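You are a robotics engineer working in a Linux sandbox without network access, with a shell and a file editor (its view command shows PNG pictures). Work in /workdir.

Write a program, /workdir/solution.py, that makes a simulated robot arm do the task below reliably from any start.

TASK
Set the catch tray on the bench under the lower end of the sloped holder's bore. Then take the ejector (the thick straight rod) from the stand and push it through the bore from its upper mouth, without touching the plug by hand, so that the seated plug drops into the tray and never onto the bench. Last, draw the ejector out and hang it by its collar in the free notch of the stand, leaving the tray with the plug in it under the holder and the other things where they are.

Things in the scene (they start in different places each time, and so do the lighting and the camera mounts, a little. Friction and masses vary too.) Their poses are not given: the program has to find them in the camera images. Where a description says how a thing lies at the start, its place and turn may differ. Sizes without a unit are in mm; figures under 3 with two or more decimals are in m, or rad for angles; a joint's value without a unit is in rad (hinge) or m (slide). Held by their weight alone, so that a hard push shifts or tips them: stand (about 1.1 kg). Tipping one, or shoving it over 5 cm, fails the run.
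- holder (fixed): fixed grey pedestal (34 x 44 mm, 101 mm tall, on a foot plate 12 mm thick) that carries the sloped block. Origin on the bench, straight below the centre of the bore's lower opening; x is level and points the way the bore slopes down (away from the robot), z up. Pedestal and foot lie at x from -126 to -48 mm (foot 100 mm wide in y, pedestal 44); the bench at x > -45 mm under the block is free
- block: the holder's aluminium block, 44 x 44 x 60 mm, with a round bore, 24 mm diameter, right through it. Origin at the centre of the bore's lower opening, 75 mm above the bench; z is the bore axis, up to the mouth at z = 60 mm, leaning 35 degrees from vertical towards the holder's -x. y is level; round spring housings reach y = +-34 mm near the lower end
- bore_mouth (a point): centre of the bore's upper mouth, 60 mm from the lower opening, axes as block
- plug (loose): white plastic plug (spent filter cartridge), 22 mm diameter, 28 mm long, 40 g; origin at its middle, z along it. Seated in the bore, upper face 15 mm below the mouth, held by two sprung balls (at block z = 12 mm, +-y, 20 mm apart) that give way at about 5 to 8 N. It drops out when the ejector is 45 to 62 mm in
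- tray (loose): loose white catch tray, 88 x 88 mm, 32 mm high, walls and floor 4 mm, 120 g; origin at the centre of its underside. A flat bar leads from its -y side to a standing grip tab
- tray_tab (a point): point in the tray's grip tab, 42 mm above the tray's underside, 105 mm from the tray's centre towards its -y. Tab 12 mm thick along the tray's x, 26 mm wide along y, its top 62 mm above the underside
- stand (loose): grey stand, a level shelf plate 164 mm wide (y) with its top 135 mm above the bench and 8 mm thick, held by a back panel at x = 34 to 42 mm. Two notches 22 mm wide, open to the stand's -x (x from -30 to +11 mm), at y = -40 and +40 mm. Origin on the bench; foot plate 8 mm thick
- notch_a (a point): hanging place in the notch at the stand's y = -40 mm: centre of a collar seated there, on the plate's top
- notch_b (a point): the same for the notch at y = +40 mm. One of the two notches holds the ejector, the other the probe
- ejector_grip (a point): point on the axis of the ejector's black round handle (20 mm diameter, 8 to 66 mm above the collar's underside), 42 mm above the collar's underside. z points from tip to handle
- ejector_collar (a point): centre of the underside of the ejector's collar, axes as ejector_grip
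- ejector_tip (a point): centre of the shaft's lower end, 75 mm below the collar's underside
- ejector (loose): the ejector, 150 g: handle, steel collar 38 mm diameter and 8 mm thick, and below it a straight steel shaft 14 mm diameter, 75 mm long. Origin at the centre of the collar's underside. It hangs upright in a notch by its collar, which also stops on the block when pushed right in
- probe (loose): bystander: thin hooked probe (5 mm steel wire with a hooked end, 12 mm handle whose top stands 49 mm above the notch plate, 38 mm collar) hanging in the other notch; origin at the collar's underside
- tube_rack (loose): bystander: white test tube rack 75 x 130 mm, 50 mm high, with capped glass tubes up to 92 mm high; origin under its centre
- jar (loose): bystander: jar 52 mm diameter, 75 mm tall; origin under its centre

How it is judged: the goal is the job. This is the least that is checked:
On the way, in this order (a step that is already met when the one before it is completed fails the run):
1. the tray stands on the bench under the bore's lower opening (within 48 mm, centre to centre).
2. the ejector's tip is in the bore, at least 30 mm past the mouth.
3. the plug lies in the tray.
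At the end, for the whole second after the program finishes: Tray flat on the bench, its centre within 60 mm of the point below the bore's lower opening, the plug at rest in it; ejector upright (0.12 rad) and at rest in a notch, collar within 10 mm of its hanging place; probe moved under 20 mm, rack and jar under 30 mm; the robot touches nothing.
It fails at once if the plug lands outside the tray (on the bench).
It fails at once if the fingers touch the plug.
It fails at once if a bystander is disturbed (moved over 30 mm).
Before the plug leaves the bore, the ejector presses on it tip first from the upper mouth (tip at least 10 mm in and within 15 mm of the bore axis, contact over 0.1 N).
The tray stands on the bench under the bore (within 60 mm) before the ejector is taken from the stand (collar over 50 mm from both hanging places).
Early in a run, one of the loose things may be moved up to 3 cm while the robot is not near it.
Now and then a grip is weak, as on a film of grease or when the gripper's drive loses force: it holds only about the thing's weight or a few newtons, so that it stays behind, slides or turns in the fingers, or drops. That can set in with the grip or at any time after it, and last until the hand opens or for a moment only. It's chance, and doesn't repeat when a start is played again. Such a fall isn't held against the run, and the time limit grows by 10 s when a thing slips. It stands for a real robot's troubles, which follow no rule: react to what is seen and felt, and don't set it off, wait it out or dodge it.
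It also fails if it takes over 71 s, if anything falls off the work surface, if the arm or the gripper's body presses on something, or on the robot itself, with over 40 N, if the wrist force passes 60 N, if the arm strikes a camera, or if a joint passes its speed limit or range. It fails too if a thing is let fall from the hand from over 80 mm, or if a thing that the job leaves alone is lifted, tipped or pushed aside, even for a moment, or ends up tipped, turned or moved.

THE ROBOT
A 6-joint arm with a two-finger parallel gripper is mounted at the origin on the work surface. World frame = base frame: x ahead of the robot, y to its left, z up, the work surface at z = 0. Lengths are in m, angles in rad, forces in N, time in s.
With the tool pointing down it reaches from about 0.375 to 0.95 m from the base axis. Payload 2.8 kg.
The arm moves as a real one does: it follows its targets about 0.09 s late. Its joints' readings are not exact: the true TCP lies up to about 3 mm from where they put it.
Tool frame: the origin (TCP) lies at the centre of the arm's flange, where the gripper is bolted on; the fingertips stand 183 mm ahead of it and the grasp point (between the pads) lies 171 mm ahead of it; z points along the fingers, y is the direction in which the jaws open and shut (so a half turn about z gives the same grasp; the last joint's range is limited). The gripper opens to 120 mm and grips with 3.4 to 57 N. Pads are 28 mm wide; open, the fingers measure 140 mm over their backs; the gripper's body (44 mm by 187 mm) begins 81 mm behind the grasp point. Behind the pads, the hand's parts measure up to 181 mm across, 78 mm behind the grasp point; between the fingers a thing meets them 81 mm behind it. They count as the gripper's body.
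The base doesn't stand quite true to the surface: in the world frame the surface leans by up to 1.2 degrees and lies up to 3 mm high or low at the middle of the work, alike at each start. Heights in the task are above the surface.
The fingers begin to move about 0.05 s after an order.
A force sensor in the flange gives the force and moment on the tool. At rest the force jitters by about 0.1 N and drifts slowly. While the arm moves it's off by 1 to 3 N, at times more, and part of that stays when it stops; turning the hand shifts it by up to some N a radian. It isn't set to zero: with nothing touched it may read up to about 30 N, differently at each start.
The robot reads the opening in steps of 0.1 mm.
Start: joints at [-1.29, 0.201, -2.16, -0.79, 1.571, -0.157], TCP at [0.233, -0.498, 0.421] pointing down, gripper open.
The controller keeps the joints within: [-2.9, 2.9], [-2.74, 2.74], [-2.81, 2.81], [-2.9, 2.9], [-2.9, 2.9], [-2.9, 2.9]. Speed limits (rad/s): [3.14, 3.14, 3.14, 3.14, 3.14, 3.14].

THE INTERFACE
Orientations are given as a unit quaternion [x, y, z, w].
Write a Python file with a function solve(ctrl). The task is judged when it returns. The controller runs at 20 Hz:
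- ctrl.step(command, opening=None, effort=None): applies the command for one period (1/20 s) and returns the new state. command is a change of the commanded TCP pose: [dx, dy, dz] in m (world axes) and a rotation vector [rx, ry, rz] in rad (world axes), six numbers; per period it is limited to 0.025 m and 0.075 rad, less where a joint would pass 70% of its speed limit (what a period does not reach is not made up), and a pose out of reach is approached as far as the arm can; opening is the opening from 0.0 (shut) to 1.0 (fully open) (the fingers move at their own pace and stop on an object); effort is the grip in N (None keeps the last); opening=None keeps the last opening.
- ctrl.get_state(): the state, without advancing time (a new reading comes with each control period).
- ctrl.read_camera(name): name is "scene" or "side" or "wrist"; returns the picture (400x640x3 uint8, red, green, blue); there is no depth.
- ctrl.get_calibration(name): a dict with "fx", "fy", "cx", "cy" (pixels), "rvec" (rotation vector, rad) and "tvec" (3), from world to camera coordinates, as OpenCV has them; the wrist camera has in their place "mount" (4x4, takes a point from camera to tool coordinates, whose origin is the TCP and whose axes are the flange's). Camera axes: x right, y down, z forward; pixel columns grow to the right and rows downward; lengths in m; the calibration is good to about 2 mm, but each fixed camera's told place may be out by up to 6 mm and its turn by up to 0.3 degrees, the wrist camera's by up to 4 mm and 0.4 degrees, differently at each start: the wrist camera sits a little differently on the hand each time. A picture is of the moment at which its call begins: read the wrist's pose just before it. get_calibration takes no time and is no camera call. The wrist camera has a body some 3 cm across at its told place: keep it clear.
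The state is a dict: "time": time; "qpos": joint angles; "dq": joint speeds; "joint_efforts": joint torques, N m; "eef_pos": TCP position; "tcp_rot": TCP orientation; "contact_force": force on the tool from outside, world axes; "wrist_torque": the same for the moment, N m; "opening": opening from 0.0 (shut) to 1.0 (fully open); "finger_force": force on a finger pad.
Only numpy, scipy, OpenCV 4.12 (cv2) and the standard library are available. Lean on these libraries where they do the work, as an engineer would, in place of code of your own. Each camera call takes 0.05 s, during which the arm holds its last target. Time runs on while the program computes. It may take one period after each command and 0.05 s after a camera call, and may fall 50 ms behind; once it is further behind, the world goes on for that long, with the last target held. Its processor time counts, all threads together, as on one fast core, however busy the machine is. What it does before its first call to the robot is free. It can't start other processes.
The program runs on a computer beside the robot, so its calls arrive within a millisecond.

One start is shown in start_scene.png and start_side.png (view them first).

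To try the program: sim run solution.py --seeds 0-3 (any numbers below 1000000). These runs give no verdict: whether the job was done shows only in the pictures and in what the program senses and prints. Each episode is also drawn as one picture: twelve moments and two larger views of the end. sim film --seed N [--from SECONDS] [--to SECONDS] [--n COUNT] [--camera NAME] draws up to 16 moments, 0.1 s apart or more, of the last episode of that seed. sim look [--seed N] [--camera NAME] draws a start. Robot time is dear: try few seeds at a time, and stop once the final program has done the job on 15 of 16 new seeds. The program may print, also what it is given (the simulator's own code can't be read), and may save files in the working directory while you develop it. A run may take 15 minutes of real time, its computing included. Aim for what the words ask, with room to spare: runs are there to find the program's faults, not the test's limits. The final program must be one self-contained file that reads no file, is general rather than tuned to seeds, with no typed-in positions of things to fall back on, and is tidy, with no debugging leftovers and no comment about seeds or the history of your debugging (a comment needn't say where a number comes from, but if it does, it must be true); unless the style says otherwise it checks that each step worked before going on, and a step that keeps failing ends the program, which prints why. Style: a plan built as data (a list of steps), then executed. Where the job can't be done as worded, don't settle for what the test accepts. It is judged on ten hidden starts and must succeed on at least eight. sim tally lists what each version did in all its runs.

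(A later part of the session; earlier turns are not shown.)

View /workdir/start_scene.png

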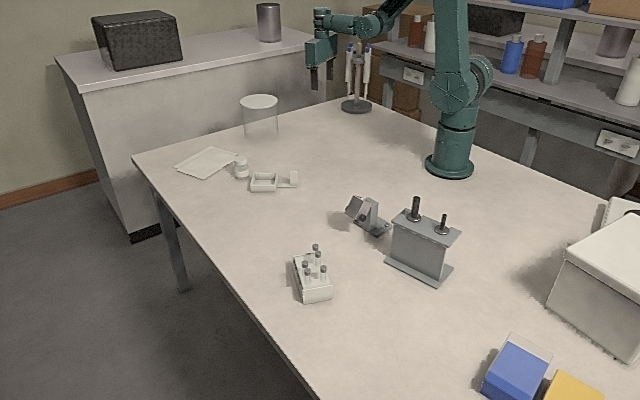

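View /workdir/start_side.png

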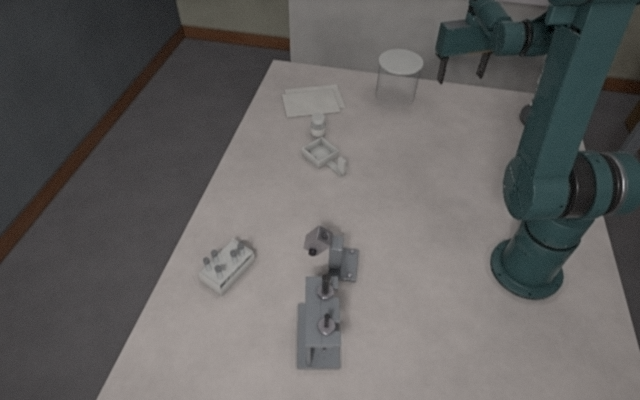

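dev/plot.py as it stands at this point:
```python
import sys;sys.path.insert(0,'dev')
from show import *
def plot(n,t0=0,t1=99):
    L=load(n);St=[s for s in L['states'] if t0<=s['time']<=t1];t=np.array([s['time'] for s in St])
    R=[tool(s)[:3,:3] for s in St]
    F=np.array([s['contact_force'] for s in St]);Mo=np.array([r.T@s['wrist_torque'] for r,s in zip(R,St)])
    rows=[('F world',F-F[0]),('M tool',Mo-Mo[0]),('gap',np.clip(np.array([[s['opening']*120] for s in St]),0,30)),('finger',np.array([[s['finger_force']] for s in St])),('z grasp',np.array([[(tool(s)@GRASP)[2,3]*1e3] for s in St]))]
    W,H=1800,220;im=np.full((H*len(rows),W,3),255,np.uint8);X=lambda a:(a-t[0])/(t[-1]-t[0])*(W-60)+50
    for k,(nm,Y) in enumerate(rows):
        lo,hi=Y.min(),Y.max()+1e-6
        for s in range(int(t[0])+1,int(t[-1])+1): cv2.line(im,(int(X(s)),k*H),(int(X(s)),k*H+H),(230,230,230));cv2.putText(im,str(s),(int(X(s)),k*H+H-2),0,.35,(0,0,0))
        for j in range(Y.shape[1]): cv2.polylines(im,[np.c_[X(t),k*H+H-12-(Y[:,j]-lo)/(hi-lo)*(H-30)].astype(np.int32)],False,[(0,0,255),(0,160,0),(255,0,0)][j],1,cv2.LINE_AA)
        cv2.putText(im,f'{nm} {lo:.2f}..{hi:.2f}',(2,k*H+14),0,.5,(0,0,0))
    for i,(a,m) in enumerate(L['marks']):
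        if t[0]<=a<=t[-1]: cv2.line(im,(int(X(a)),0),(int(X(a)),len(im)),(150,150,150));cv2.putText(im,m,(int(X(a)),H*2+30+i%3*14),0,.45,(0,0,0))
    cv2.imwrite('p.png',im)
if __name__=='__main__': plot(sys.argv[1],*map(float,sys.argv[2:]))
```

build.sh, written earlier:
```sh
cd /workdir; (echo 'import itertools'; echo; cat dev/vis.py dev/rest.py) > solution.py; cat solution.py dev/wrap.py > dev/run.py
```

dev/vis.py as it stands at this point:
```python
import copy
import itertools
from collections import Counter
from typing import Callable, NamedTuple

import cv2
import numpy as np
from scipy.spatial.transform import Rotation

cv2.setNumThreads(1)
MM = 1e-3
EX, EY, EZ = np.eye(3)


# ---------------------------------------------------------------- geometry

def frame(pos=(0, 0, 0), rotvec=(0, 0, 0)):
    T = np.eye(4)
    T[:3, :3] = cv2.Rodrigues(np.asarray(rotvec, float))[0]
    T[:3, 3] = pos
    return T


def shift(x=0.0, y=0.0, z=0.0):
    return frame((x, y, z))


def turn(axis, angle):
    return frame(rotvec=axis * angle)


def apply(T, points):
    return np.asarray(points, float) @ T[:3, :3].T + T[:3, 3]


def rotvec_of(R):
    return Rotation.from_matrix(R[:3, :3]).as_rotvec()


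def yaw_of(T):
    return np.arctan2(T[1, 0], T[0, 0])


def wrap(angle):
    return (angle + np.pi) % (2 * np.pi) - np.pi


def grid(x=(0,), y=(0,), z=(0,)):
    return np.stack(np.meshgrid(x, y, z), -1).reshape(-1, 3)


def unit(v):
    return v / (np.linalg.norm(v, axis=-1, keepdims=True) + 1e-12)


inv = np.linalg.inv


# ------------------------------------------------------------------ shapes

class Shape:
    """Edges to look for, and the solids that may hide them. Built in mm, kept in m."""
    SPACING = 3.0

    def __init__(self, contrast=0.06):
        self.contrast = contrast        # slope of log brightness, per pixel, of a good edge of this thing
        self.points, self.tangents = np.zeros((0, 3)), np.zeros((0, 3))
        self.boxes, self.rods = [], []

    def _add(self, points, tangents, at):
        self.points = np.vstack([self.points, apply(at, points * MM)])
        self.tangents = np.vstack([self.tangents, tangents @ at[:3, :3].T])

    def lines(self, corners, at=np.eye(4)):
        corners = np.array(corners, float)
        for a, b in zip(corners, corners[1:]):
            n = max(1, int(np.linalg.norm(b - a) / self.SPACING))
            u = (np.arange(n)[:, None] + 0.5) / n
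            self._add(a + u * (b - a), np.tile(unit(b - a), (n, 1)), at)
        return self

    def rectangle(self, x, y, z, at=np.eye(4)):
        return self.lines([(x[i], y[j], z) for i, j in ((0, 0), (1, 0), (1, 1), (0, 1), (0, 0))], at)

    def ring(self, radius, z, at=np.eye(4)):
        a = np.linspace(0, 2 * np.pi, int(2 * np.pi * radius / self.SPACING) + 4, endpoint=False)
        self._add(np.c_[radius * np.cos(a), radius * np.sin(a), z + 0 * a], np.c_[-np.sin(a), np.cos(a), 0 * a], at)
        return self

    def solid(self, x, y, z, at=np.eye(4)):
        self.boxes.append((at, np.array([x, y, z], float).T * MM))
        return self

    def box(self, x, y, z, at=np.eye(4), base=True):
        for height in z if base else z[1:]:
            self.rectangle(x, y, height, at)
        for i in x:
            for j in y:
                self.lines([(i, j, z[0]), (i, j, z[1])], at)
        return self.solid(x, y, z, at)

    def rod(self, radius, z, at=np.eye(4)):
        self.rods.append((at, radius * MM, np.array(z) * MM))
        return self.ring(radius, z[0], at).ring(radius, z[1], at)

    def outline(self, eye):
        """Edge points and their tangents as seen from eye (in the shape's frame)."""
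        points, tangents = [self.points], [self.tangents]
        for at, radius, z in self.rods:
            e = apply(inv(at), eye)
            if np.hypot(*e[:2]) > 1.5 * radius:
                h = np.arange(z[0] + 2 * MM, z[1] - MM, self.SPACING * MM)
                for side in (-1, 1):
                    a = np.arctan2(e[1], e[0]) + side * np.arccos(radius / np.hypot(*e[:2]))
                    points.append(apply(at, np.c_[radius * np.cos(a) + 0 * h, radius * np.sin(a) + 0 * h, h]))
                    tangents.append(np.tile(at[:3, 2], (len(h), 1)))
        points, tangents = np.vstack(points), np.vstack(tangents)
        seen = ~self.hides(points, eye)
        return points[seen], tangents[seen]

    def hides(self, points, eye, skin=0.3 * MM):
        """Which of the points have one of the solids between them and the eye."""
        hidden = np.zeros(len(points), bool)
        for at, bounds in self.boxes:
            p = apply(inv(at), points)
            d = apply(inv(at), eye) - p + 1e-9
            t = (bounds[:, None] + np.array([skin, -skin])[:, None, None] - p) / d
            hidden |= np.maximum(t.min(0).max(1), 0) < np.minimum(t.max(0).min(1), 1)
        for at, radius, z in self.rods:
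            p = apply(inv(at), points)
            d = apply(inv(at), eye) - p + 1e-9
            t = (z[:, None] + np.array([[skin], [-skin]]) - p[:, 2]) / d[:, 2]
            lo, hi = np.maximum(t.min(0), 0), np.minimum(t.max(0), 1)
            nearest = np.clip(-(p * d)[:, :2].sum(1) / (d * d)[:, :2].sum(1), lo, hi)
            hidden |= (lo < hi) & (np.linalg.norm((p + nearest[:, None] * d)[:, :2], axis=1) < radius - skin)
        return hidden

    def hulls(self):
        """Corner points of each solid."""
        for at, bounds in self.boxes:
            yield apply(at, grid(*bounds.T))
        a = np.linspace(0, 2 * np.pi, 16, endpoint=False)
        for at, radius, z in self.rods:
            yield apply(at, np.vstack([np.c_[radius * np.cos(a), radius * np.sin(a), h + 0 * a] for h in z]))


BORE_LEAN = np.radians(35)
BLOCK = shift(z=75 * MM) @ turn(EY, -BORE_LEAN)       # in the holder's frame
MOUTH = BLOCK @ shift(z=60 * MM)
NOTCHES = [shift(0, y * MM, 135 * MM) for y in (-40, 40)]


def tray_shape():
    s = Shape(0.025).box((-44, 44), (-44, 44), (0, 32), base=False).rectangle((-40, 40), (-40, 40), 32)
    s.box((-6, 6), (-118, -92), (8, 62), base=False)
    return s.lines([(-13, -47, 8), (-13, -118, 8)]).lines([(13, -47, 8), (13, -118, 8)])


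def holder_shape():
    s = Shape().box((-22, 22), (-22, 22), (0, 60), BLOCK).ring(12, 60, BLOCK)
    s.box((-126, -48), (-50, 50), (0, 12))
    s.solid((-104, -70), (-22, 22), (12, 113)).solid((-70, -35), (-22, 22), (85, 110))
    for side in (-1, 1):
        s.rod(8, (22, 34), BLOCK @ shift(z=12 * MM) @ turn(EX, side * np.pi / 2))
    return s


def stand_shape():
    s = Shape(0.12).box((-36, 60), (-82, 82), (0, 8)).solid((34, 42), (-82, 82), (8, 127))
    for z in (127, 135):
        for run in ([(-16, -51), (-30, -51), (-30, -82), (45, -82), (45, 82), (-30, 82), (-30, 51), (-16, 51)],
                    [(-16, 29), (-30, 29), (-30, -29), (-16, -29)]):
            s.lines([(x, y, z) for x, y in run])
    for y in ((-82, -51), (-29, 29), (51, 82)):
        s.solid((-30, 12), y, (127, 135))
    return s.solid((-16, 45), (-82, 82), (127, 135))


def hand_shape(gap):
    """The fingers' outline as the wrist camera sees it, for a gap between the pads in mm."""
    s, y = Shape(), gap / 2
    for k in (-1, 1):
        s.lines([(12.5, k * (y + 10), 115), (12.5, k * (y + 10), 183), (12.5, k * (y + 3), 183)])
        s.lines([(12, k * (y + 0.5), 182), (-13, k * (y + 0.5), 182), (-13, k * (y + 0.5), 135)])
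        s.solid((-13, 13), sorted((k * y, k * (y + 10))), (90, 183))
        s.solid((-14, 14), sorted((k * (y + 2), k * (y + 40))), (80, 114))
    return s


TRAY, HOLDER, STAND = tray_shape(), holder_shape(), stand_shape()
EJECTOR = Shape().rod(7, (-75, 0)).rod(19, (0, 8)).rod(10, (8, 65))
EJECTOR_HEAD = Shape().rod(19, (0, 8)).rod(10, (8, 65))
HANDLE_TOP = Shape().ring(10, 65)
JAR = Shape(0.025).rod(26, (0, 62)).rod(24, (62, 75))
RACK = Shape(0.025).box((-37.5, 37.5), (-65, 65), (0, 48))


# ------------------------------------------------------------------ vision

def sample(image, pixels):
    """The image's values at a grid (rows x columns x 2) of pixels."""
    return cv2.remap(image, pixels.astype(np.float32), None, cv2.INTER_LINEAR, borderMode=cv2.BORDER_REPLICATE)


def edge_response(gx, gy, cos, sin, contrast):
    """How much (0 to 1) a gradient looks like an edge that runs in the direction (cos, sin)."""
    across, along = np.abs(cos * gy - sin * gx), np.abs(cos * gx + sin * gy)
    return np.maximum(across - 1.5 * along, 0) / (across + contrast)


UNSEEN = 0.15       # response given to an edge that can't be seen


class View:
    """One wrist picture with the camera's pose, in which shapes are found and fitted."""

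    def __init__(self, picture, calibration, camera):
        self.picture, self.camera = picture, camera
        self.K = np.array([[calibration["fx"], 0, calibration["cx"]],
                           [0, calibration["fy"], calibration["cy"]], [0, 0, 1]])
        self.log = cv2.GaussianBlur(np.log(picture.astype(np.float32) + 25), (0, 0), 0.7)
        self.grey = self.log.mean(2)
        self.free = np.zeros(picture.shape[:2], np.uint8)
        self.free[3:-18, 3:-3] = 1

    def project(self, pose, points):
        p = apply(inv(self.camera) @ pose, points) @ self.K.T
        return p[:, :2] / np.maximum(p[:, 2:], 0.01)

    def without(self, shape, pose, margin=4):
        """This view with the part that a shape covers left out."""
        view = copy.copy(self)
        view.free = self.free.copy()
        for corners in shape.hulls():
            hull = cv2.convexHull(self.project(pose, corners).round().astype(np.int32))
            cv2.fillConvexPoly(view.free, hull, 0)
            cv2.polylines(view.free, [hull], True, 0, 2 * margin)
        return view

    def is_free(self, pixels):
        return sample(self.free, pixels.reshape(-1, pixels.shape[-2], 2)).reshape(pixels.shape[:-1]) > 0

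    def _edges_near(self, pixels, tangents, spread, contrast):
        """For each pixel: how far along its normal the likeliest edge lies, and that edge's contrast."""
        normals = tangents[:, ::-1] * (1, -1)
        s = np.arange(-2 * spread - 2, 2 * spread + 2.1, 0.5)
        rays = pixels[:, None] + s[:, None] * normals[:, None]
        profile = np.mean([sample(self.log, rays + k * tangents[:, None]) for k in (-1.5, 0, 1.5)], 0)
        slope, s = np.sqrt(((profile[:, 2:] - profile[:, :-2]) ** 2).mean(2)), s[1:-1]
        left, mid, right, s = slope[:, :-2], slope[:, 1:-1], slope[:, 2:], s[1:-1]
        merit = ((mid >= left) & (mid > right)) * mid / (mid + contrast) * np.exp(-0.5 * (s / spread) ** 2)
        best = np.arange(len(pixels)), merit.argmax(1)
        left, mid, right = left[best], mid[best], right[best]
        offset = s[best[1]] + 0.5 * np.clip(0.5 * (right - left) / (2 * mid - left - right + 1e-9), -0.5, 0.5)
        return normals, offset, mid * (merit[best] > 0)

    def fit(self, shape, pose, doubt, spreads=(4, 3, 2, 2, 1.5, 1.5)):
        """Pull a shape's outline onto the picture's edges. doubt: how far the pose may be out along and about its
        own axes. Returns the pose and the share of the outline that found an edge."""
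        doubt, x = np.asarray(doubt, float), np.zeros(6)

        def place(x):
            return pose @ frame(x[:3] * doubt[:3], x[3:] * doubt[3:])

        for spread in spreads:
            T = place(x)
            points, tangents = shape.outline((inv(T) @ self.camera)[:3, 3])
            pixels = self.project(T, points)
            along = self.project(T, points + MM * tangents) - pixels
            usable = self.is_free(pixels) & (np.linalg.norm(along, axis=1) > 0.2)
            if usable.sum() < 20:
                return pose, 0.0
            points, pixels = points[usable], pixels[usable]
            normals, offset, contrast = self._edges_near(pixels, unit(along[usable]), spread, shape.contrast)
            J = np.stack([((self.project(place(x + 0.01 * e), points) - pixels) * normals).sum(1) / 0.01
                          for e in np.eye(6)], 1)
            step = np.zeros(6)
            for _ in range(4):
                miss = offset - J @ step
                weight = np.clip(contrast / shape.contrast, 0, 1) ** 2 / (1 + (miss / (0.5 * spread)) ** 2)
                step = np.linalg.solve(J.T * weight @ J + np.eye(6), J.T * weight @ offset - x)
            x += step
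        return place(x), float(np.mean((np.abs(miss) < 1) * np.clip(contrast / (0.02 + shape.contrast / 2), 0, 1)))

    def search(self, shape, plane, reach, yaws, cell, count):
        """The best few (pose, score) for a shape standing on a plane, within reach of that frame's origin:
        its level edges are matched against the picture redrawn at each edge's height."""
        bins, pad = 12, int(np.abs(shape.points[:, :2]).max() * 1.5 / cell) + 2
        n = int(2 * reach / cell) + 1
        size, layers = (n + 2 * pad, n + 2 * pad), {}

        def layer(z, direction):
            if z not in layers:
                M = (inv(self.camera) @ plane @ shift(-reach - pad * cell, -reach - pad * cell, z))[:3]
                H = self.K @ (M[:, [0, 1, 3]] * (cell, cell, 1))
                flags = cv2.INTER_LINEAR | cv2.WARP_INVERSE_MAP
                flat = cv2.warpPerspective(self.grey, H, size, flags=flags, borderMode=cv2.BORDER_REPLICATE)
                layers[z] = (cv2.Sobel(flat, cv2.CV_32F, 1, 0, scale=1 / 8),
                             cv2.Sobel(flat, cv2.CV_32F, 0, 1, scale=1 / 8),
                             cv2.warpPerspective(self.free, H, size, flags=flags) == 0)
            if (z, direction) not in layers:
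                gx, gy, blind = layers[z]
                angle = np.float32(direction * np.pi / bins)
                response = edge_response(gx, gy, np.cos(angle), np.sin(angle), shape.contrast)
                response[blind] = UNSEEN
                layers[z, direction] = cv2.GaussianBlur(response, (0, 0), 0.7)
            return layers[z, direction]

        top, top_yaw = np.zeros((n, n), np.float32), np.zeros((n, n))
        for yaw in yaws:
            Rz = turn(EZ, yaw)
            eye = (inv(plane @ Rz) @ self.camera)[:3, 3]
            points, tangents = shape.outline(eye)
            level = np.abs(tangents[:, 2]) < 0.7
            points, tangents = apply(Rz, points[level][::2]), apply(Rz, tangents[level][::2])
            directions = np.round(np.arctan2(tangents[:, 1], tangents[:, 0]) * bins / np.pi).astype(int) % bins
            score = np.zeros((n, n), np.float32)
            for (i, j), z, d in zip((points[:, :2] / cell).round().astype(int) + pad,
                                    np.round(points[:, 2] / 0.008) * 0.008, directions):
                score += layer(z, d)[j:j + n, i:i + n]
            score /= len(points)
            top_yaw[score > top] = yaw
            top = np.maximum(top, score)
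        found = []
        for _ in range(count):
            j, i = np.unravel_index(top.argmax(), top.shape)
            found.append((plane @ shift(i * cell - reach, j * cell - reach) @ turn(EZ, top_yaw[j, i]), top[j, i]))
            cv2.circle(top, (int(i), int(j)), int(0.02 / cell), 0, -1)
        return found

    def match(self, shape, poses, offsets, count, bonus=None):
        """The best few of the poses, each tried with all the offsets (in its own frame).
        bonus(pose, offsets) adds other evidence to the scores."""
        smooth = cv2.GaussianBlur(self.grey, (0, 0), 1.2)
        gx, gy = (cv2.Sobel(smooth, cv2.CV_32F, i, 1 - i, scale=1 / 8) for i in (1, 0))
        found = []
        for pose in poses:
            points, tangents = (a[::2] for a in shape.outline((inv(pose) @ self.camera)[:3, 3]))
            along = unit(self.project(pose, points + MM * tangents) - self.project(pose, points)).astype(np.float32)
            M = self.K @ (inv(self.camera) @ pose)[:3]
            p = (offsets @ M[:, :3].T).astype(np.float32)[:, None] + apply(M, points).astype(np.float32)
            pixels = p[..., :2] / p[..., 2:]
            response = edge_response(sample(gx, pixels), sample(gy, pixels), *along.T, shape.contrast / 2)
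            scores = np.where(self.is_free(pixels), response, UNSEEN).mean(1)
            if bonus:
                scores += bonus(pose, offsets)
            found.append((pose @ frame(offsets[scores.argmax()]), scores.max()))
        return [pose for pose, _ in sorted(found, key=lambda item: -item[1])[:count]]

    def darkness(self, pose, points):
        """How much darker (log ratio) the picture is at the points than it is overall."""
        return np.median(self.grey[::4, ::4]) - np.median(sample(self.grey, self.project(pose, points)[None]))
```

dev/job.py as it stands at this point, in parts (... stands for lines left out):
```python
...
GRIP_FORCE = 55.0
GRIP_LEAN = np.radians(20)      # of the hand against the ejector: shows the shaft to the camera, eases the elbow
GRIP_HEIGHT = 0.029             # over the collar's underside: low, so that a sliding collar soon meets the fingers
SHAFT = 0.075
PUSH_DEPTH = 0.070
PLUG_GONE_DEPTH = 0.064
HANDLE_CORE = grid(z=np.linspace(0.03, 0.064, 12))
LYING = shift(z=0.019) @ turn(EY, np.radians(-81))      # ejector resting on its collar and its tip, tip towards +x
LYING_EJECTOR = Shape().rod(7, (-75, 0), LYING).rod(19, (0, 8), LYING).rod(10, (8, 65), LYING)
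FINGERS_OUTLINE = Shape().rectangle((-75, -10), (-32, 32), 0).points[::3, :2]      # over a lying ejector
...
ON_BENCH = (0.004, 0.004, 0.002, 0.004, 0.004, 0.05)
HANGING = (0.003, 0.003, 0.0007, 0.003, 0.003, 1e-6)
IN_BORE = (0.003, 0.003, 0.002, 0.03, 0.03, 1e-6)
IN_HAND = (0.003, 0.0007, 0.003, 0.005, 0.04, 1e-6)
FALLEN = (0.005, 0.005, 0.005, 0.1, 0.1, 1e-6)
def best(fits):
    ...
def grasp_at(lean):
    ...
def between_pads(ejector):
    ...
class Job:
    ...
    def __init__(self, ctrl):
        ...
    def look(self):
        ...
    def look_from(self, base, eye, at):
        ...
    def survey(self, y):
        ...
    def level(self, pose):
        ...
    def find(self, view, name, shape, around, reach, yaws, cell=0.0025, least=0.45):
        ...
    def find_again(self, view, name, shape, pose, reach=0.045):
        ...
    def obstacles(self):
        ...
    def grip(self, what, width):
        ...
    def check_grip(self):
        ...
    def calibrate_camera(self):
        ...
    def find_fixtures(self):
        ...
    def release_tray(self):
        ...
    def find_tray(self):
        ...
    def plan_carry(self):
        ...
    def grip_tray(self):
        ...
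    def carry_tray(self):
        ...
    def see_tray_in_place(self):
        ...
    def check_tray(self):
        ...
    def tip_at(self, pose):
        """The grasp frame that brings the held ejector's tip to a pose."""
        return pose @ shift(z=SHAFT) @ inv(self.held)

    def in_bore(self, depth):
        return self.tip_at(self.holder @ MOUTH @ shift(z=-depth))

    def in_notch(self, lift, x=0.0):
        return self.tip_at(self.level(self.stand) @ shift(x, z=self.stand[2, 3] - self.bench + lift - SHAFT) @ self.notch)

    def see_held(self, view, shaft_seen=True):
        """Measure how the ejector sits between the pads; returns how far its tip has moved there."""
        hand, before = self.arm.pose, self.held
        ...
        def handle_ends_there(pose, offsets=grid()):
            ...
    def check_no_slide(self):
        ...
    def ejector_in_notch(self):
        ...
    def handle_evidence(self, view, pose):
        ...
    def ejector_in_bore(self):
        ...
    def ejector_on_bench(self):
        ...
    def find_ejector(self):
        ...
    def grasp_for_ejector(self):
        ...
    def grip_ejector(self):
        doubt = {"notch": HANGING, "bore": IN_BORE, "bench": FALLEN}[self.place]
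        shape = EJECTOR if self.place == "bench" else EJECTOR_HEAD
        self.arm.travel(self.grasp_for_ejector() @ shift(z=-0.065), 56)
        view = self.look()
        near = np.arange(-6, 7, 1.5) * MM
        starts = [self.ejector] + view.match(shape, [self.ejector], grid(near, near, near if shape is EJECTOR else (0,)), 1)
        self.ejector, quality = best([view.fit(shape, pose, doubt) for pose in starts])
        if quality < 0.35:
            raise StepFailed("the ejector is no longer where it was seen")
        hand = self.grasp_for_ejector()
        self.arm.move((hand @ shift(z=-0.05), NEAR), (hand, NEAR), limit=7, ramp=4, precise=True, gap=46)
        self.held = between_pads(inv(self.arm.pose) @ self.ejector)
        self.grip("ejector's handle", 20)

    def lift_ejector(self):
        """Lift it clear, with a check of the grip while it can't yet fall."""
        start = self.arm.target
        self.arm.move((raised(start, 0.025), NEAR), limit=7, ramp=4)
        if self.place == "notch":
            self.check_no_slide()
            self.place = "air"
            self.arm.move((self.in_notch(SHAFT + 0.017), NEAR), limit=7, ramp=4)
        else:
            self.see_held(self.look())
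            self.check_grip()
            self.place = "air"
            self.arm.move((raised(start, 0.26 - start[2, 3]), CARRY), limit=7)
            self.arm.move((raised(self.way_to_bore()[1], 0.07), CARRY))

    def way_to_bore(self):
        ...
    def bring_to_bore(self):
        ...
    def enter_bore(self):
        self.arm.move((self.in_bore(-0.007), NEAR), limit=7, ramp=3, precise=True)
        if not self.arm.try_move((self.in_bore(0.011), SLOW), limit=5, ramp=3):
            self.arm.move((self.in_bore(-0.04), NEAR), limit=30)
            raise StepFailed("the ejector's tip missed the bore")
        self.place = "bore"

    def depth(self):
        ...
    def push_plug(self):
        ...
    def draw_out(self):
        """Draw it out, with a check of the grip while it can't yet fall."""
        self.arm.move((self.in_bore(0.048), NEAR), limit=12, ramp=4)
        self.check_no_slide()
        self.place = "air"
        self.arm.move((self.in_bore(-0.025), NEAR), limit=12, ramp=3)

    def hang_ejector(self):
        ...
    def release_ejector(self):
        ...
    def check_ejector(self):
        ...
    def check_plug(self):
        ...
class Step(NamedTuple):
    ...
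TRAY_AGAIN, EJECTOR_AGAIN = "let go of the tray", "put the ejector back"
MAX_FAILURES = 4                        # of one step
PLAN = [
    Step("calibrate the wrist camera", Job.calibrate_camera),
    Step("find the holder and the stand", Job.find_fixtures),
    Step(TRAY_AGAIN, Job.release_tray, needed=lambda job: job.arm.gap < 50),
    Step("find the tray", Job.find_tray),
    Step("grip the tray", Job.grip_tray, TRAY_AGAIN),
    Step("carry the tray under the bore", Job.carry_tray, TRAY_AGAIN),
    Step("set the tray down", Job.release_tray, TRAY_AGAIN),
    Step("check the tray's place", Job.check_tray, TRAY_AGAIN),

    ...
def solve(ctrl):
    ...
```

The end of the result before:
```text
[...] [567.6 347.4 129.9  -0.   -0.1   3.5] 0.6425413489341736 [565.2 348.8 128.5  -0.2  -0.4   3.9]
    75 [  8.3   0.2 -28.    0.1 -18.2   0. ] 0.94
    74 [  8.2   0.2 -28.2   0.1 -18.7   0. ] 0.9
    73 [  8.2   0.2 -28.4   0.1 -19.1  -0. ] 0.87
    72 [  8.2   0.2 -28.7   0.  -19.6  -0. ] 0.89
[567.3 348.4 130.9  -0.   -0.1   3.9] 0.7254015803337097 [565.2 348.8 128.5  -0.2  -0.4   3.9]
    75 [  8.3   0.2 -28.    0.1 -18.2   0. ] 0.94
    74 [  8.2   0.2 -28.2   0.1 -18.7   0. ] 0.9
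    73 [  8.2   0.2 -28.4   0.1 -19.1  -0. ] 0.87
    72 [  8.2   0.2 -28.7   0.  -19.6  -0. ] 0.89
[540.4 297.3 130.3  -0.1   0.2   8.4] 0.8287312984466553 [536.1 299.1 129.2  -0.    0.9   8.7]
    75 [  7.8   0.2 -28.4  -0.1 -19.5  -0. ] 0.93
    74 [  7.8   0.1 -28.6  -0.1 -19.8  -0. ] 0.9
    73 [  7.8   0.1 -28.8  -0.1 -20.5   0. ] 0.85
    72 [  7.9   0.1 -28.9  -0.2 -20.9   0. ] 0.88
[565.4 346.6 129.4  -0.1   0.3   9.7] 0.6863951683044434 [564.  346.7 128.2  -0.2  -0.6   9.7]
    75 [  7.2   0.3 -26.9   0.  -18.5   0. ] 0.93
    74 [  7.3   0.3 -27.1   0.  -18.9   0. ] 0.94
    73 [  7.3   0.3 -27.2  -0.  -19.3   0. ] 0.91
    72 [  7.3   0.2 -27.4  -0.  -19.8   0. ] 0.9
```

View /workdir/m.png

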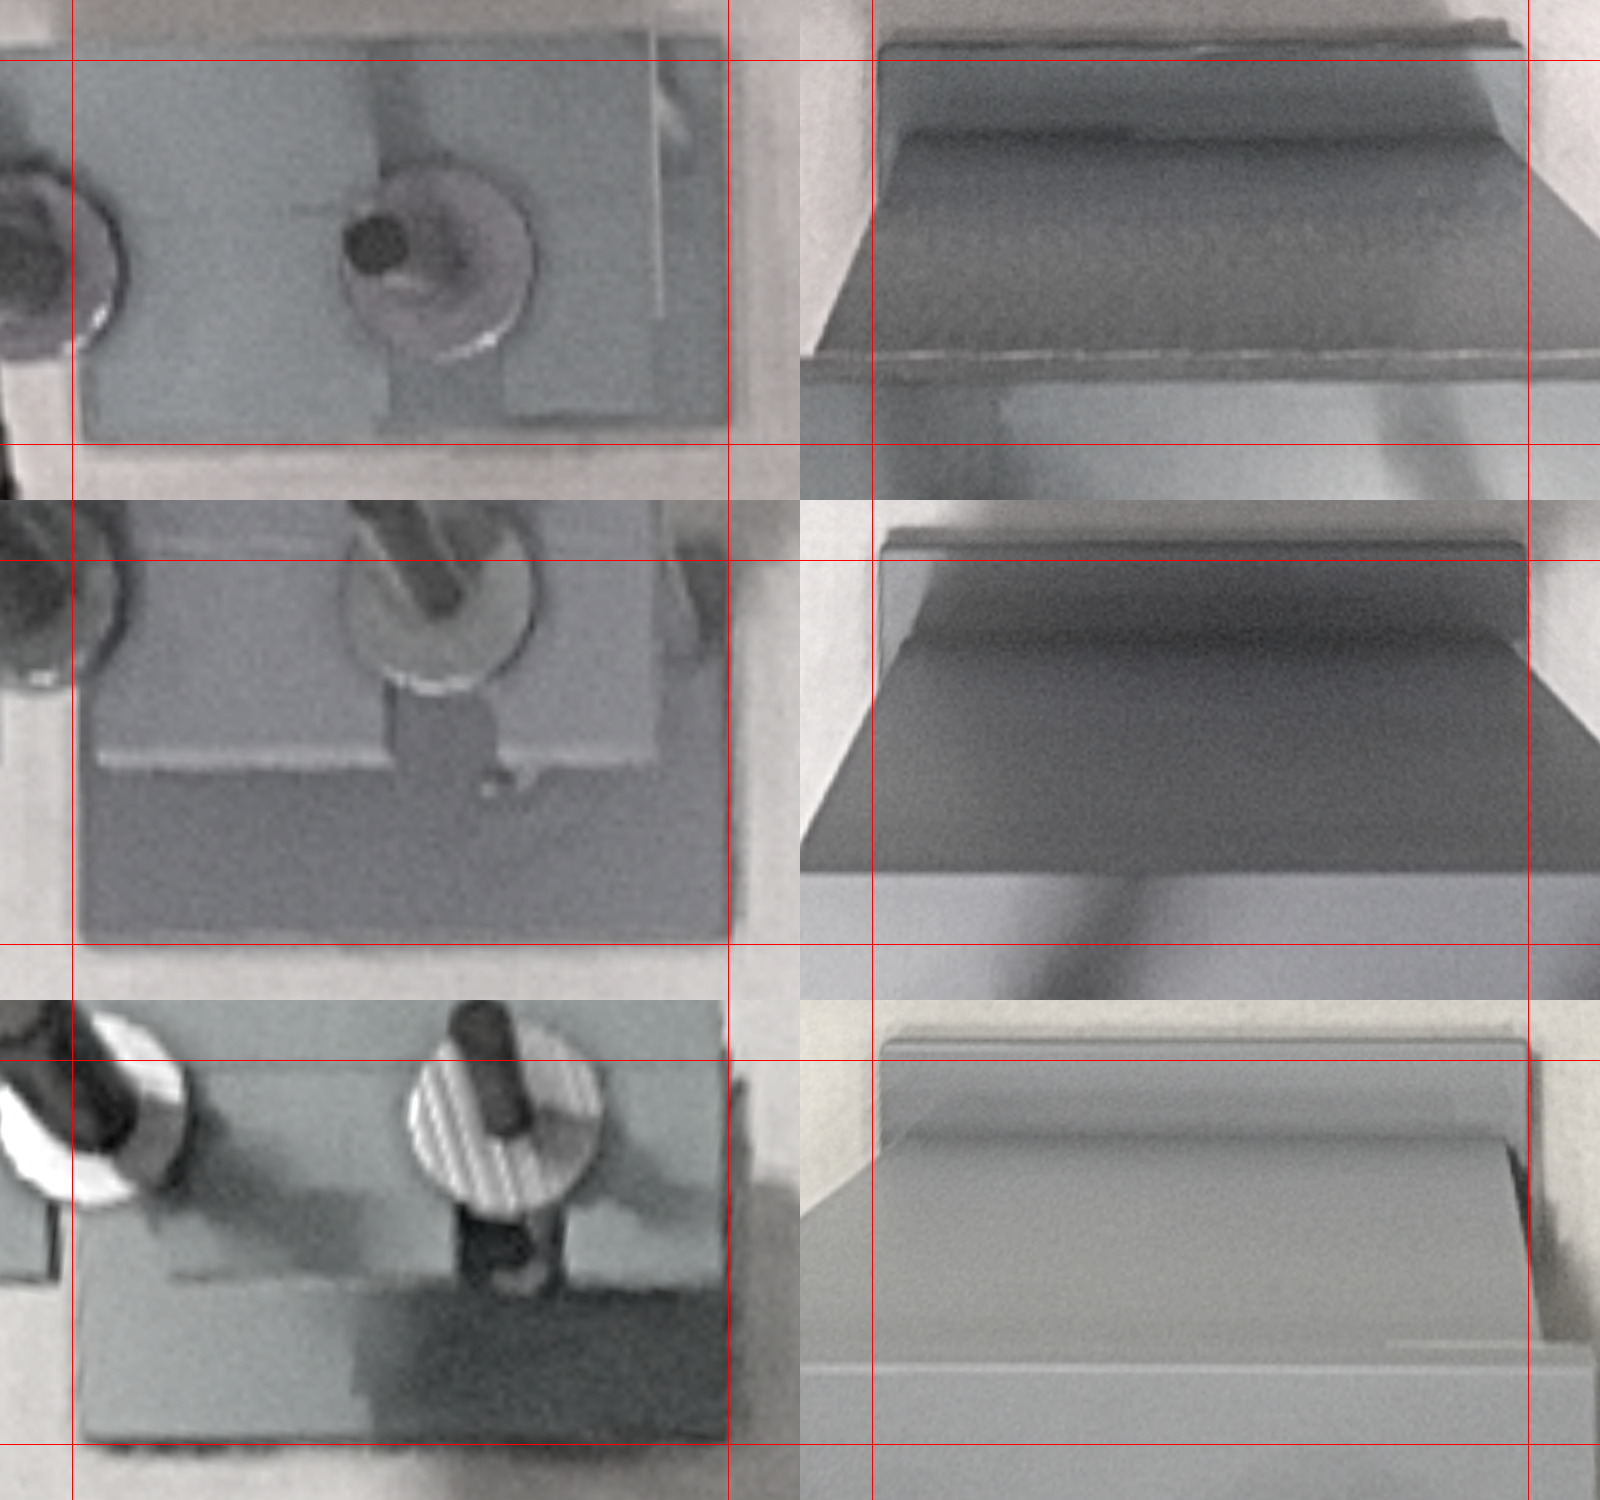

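```bash
cd /workdir; python3 - <<'E'
s=open('dev/vis.py').read()
s=s.replace("box((-36, 60), (-82, 82), (0, 8)).solid((34, 42), (-82, 82)","box((-35, 63), (-80, 80), (0, 8)).solid((34, 42), (-75, 75)")
s=s.replace("(8, 65)","(8, 64)").replace("ring(10, 65)","ring(10, 64)").replace("(-75, 0)","(-74, 0)")
open('dev/vis.py','w').write(s)
j=open('dev/job.py').read()
j=j.replace("(8, 65)","(8, 64)").replace("(-75, 0)","(-74, 0)").replace("(-36, 60), (-82, 82)","(-35, 63), (-82, 82)").replace("(-30, 42)","(-30, 45)")
j=j.replace('''        self.arm.move((self.in_bore(-0.007), NEAR), limit=7, ramp=3, precise=True)
        if not self.arm.try_move((self.in_bore(0.011), SLOW), limit=5, ramp=3):''','''        if not self.arm.try_move((self.in_bore(-0.017), TOUCH * 2), (self.in_bore(0.011), SLOW), limit=5, ramp=4):''')
j=j.replace(", precise=True","")
j=j.replace("def in_notch(self, lift, x=0.0):","def in_notch(self, lift, x=-0.002):")
j=j.replace("self.arm.move((self.in_notch(SHAFT + 0.012), CARRY), limit=5, ramp=4)","self.arm.move((self.in_notch(SHAFT + 0.015), NEAR), limit=5, ramp=5)")
j=j.replace("self.arm.move((self.in_bore(0.048), NEAR), limit=12, ramp=4)","self.arm.move((self.in_bore(0.06), SLOW), (self.in_bore(0.048), NEAR), limit=12, ramp=4)")
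j=j.replace("self.arm.move((self.in_notch(SHAFT + 0.017), NEAR), limit=7, ramp=4)","self.arm.move((raised(start, SHAFT + 0.017), NEAR), limit=7, ramp=4)")
open('dev/job.py','w').write(j)
E
sh dev/build.sh; python3 dev/show.py 4 | awk '$1>11' | awk '!s[$1 $4]++'; python3 dev/plot.py 4 30 60
```

View /workdir/m.png

View /workdir/p.png

```text
12 33.9 hang_ejector EJECTOR [517.3 343.3 225.4   0.2   0.1   4.4] 0.94 moved [-0.   0.2  0.1] inhand [  8.2   0.2 -27.9   0.1 -17.8   0. ]
12 33.9 hang_ejector STAND [573.1 308.3  -4.2  -0.1  -0.4   3.9] 0.74 moved [-0.7 -0.1 -0.1]
13 37.4 hang_ejector EJECTOR [516.5 343.7 223.3   0.1  -0.5   3.9] 0.9 moved [0.3 0.1 0.1] inhand [  8.5   0.1 -27.7   0.2 -18.4  -0. ]
13 37.4 hang_ejector STAND [573.  308.3  -4.2  -0.1  -0.3   3.9] 0.77 moved [-0.1 -0.   0. ]
14 38.0 hang_ejector EJECTOR [516.2 344.7 223.6   0.4   0.3   3.9] 0.71 moved [0.8 0.4 1.3] inhand [ 10.2   0.3 -35.3   0.4 -16.    0. ]
14 38.0 hang_ejector STAND [572.9 308.2  -4.3  -0.1  -0.3   4.1] 0.68 moved [-0.1 -0.  -0. ]
15 41.4 hang_ejector EJECTOR [518.6 342.5 224.4   0.1   0.5   3.9] 0.83 moved [1.  0.7 1.7] inhand [  6.9   0.6 -33.5   0.1 -18.5   0. ]
15 41.4 hang_ejector STAND [572.7 308.3  -4.3  -0.1  -0.2   3.9] 0.75 moved [-0.2  0.  -0. ]
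16 46.3 find_ejector STAND [573.8 308.4  -4.8  -0.1  -0.5   3.9] 0.79 moved [ 1.1  0.2 -1.5]
16 46.3 find_ejector EJECTOR_HEAD [548.  342.4 129.9  -0.1  -0.5   3.9] 0.37 moved [ 0.8 -0.5 -0. ]
17 47.9 find_ejector EJECTOR [461.2 336.7  10.2 -10.1 -87.4  17.6] 0.89 moved [ 1.2  2.1 -8.8] inhand [-114.8  126.6 -410.9    6.   -62.3    1.7]
18 50.0 grip_ejector EJECTOR [462.2 336.5  10.9  -9.8 -87.5  17.8] 0.71 moved [ 1.  -0.2  0.7] inhand [ 25.1  -0.3 -88.7  -0.1 -56.    0.7]
19 51.9 lift_ejector EJECTOR [462.4 337.1  33.    0.1 -86.9   7.9] 0.76 moved [-0.5  0.4 -3.5] inhand [ 22.4   0.4 -26.3   0.1 -55.4   0. ]
20 56.9 hang_ejector EJECTOR [514.3 344.1 220.6   0.2  -1.3   4. ] 0.87 moved [-2.4 -0.  -1.5] inhand [ 23.2   0.2 -23.2   0.2 -54.5  -0. ]
20 56.9 hang_ejector STAND [571.6 308.2  -2.6  -0.1  -0.5   4. ] 0.84 moved [-2.3 -0.2  2.2]
21 57.6 hang_ejector EJECTOR [511.7 344.4 222.    0.5  -1.6   3.9] 0.76 moved [-2.2 -0.  -1.6] inhand [ 22.3   0.1 -19.7   0.5 -48.7  -0. ]
21 57.6 hang_ejector STAND [571.4 308.1  -2.8  -0.2  -0.5   4.1] 0.86 moved [-0.2 -0.1 -0.2]
22 61.1 hang_ejector EJECTOR [514.  343.5 225.    0.5   0.2   4.1] 0.75 moved [-0.4  0.1 -0.2] inhand [ 22.2   0.2 -20.2   0.5 -48.5   0. ]
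22 61.1 hang_ejector STAND [571.5 308.1  -2.7  -0.2  -0.5   4.1] 0.85 moved [ 0.1 -0.   0.1]
23 64.5 hang_ejector EJECTOR [514.3 343.3 225.    0.5  -0.1   4.1] 0.76 moved [-0.1  0.2 -0.1] inhand [ 22.2   0.2 -20.3   0.5 -48.6  -0. ]
23 64.5 hang_ejector STAND [571.5 308.1  -2.7  -0.2  -0.5   4.1] 0.86 moved [ 0. -0. -0.]
```

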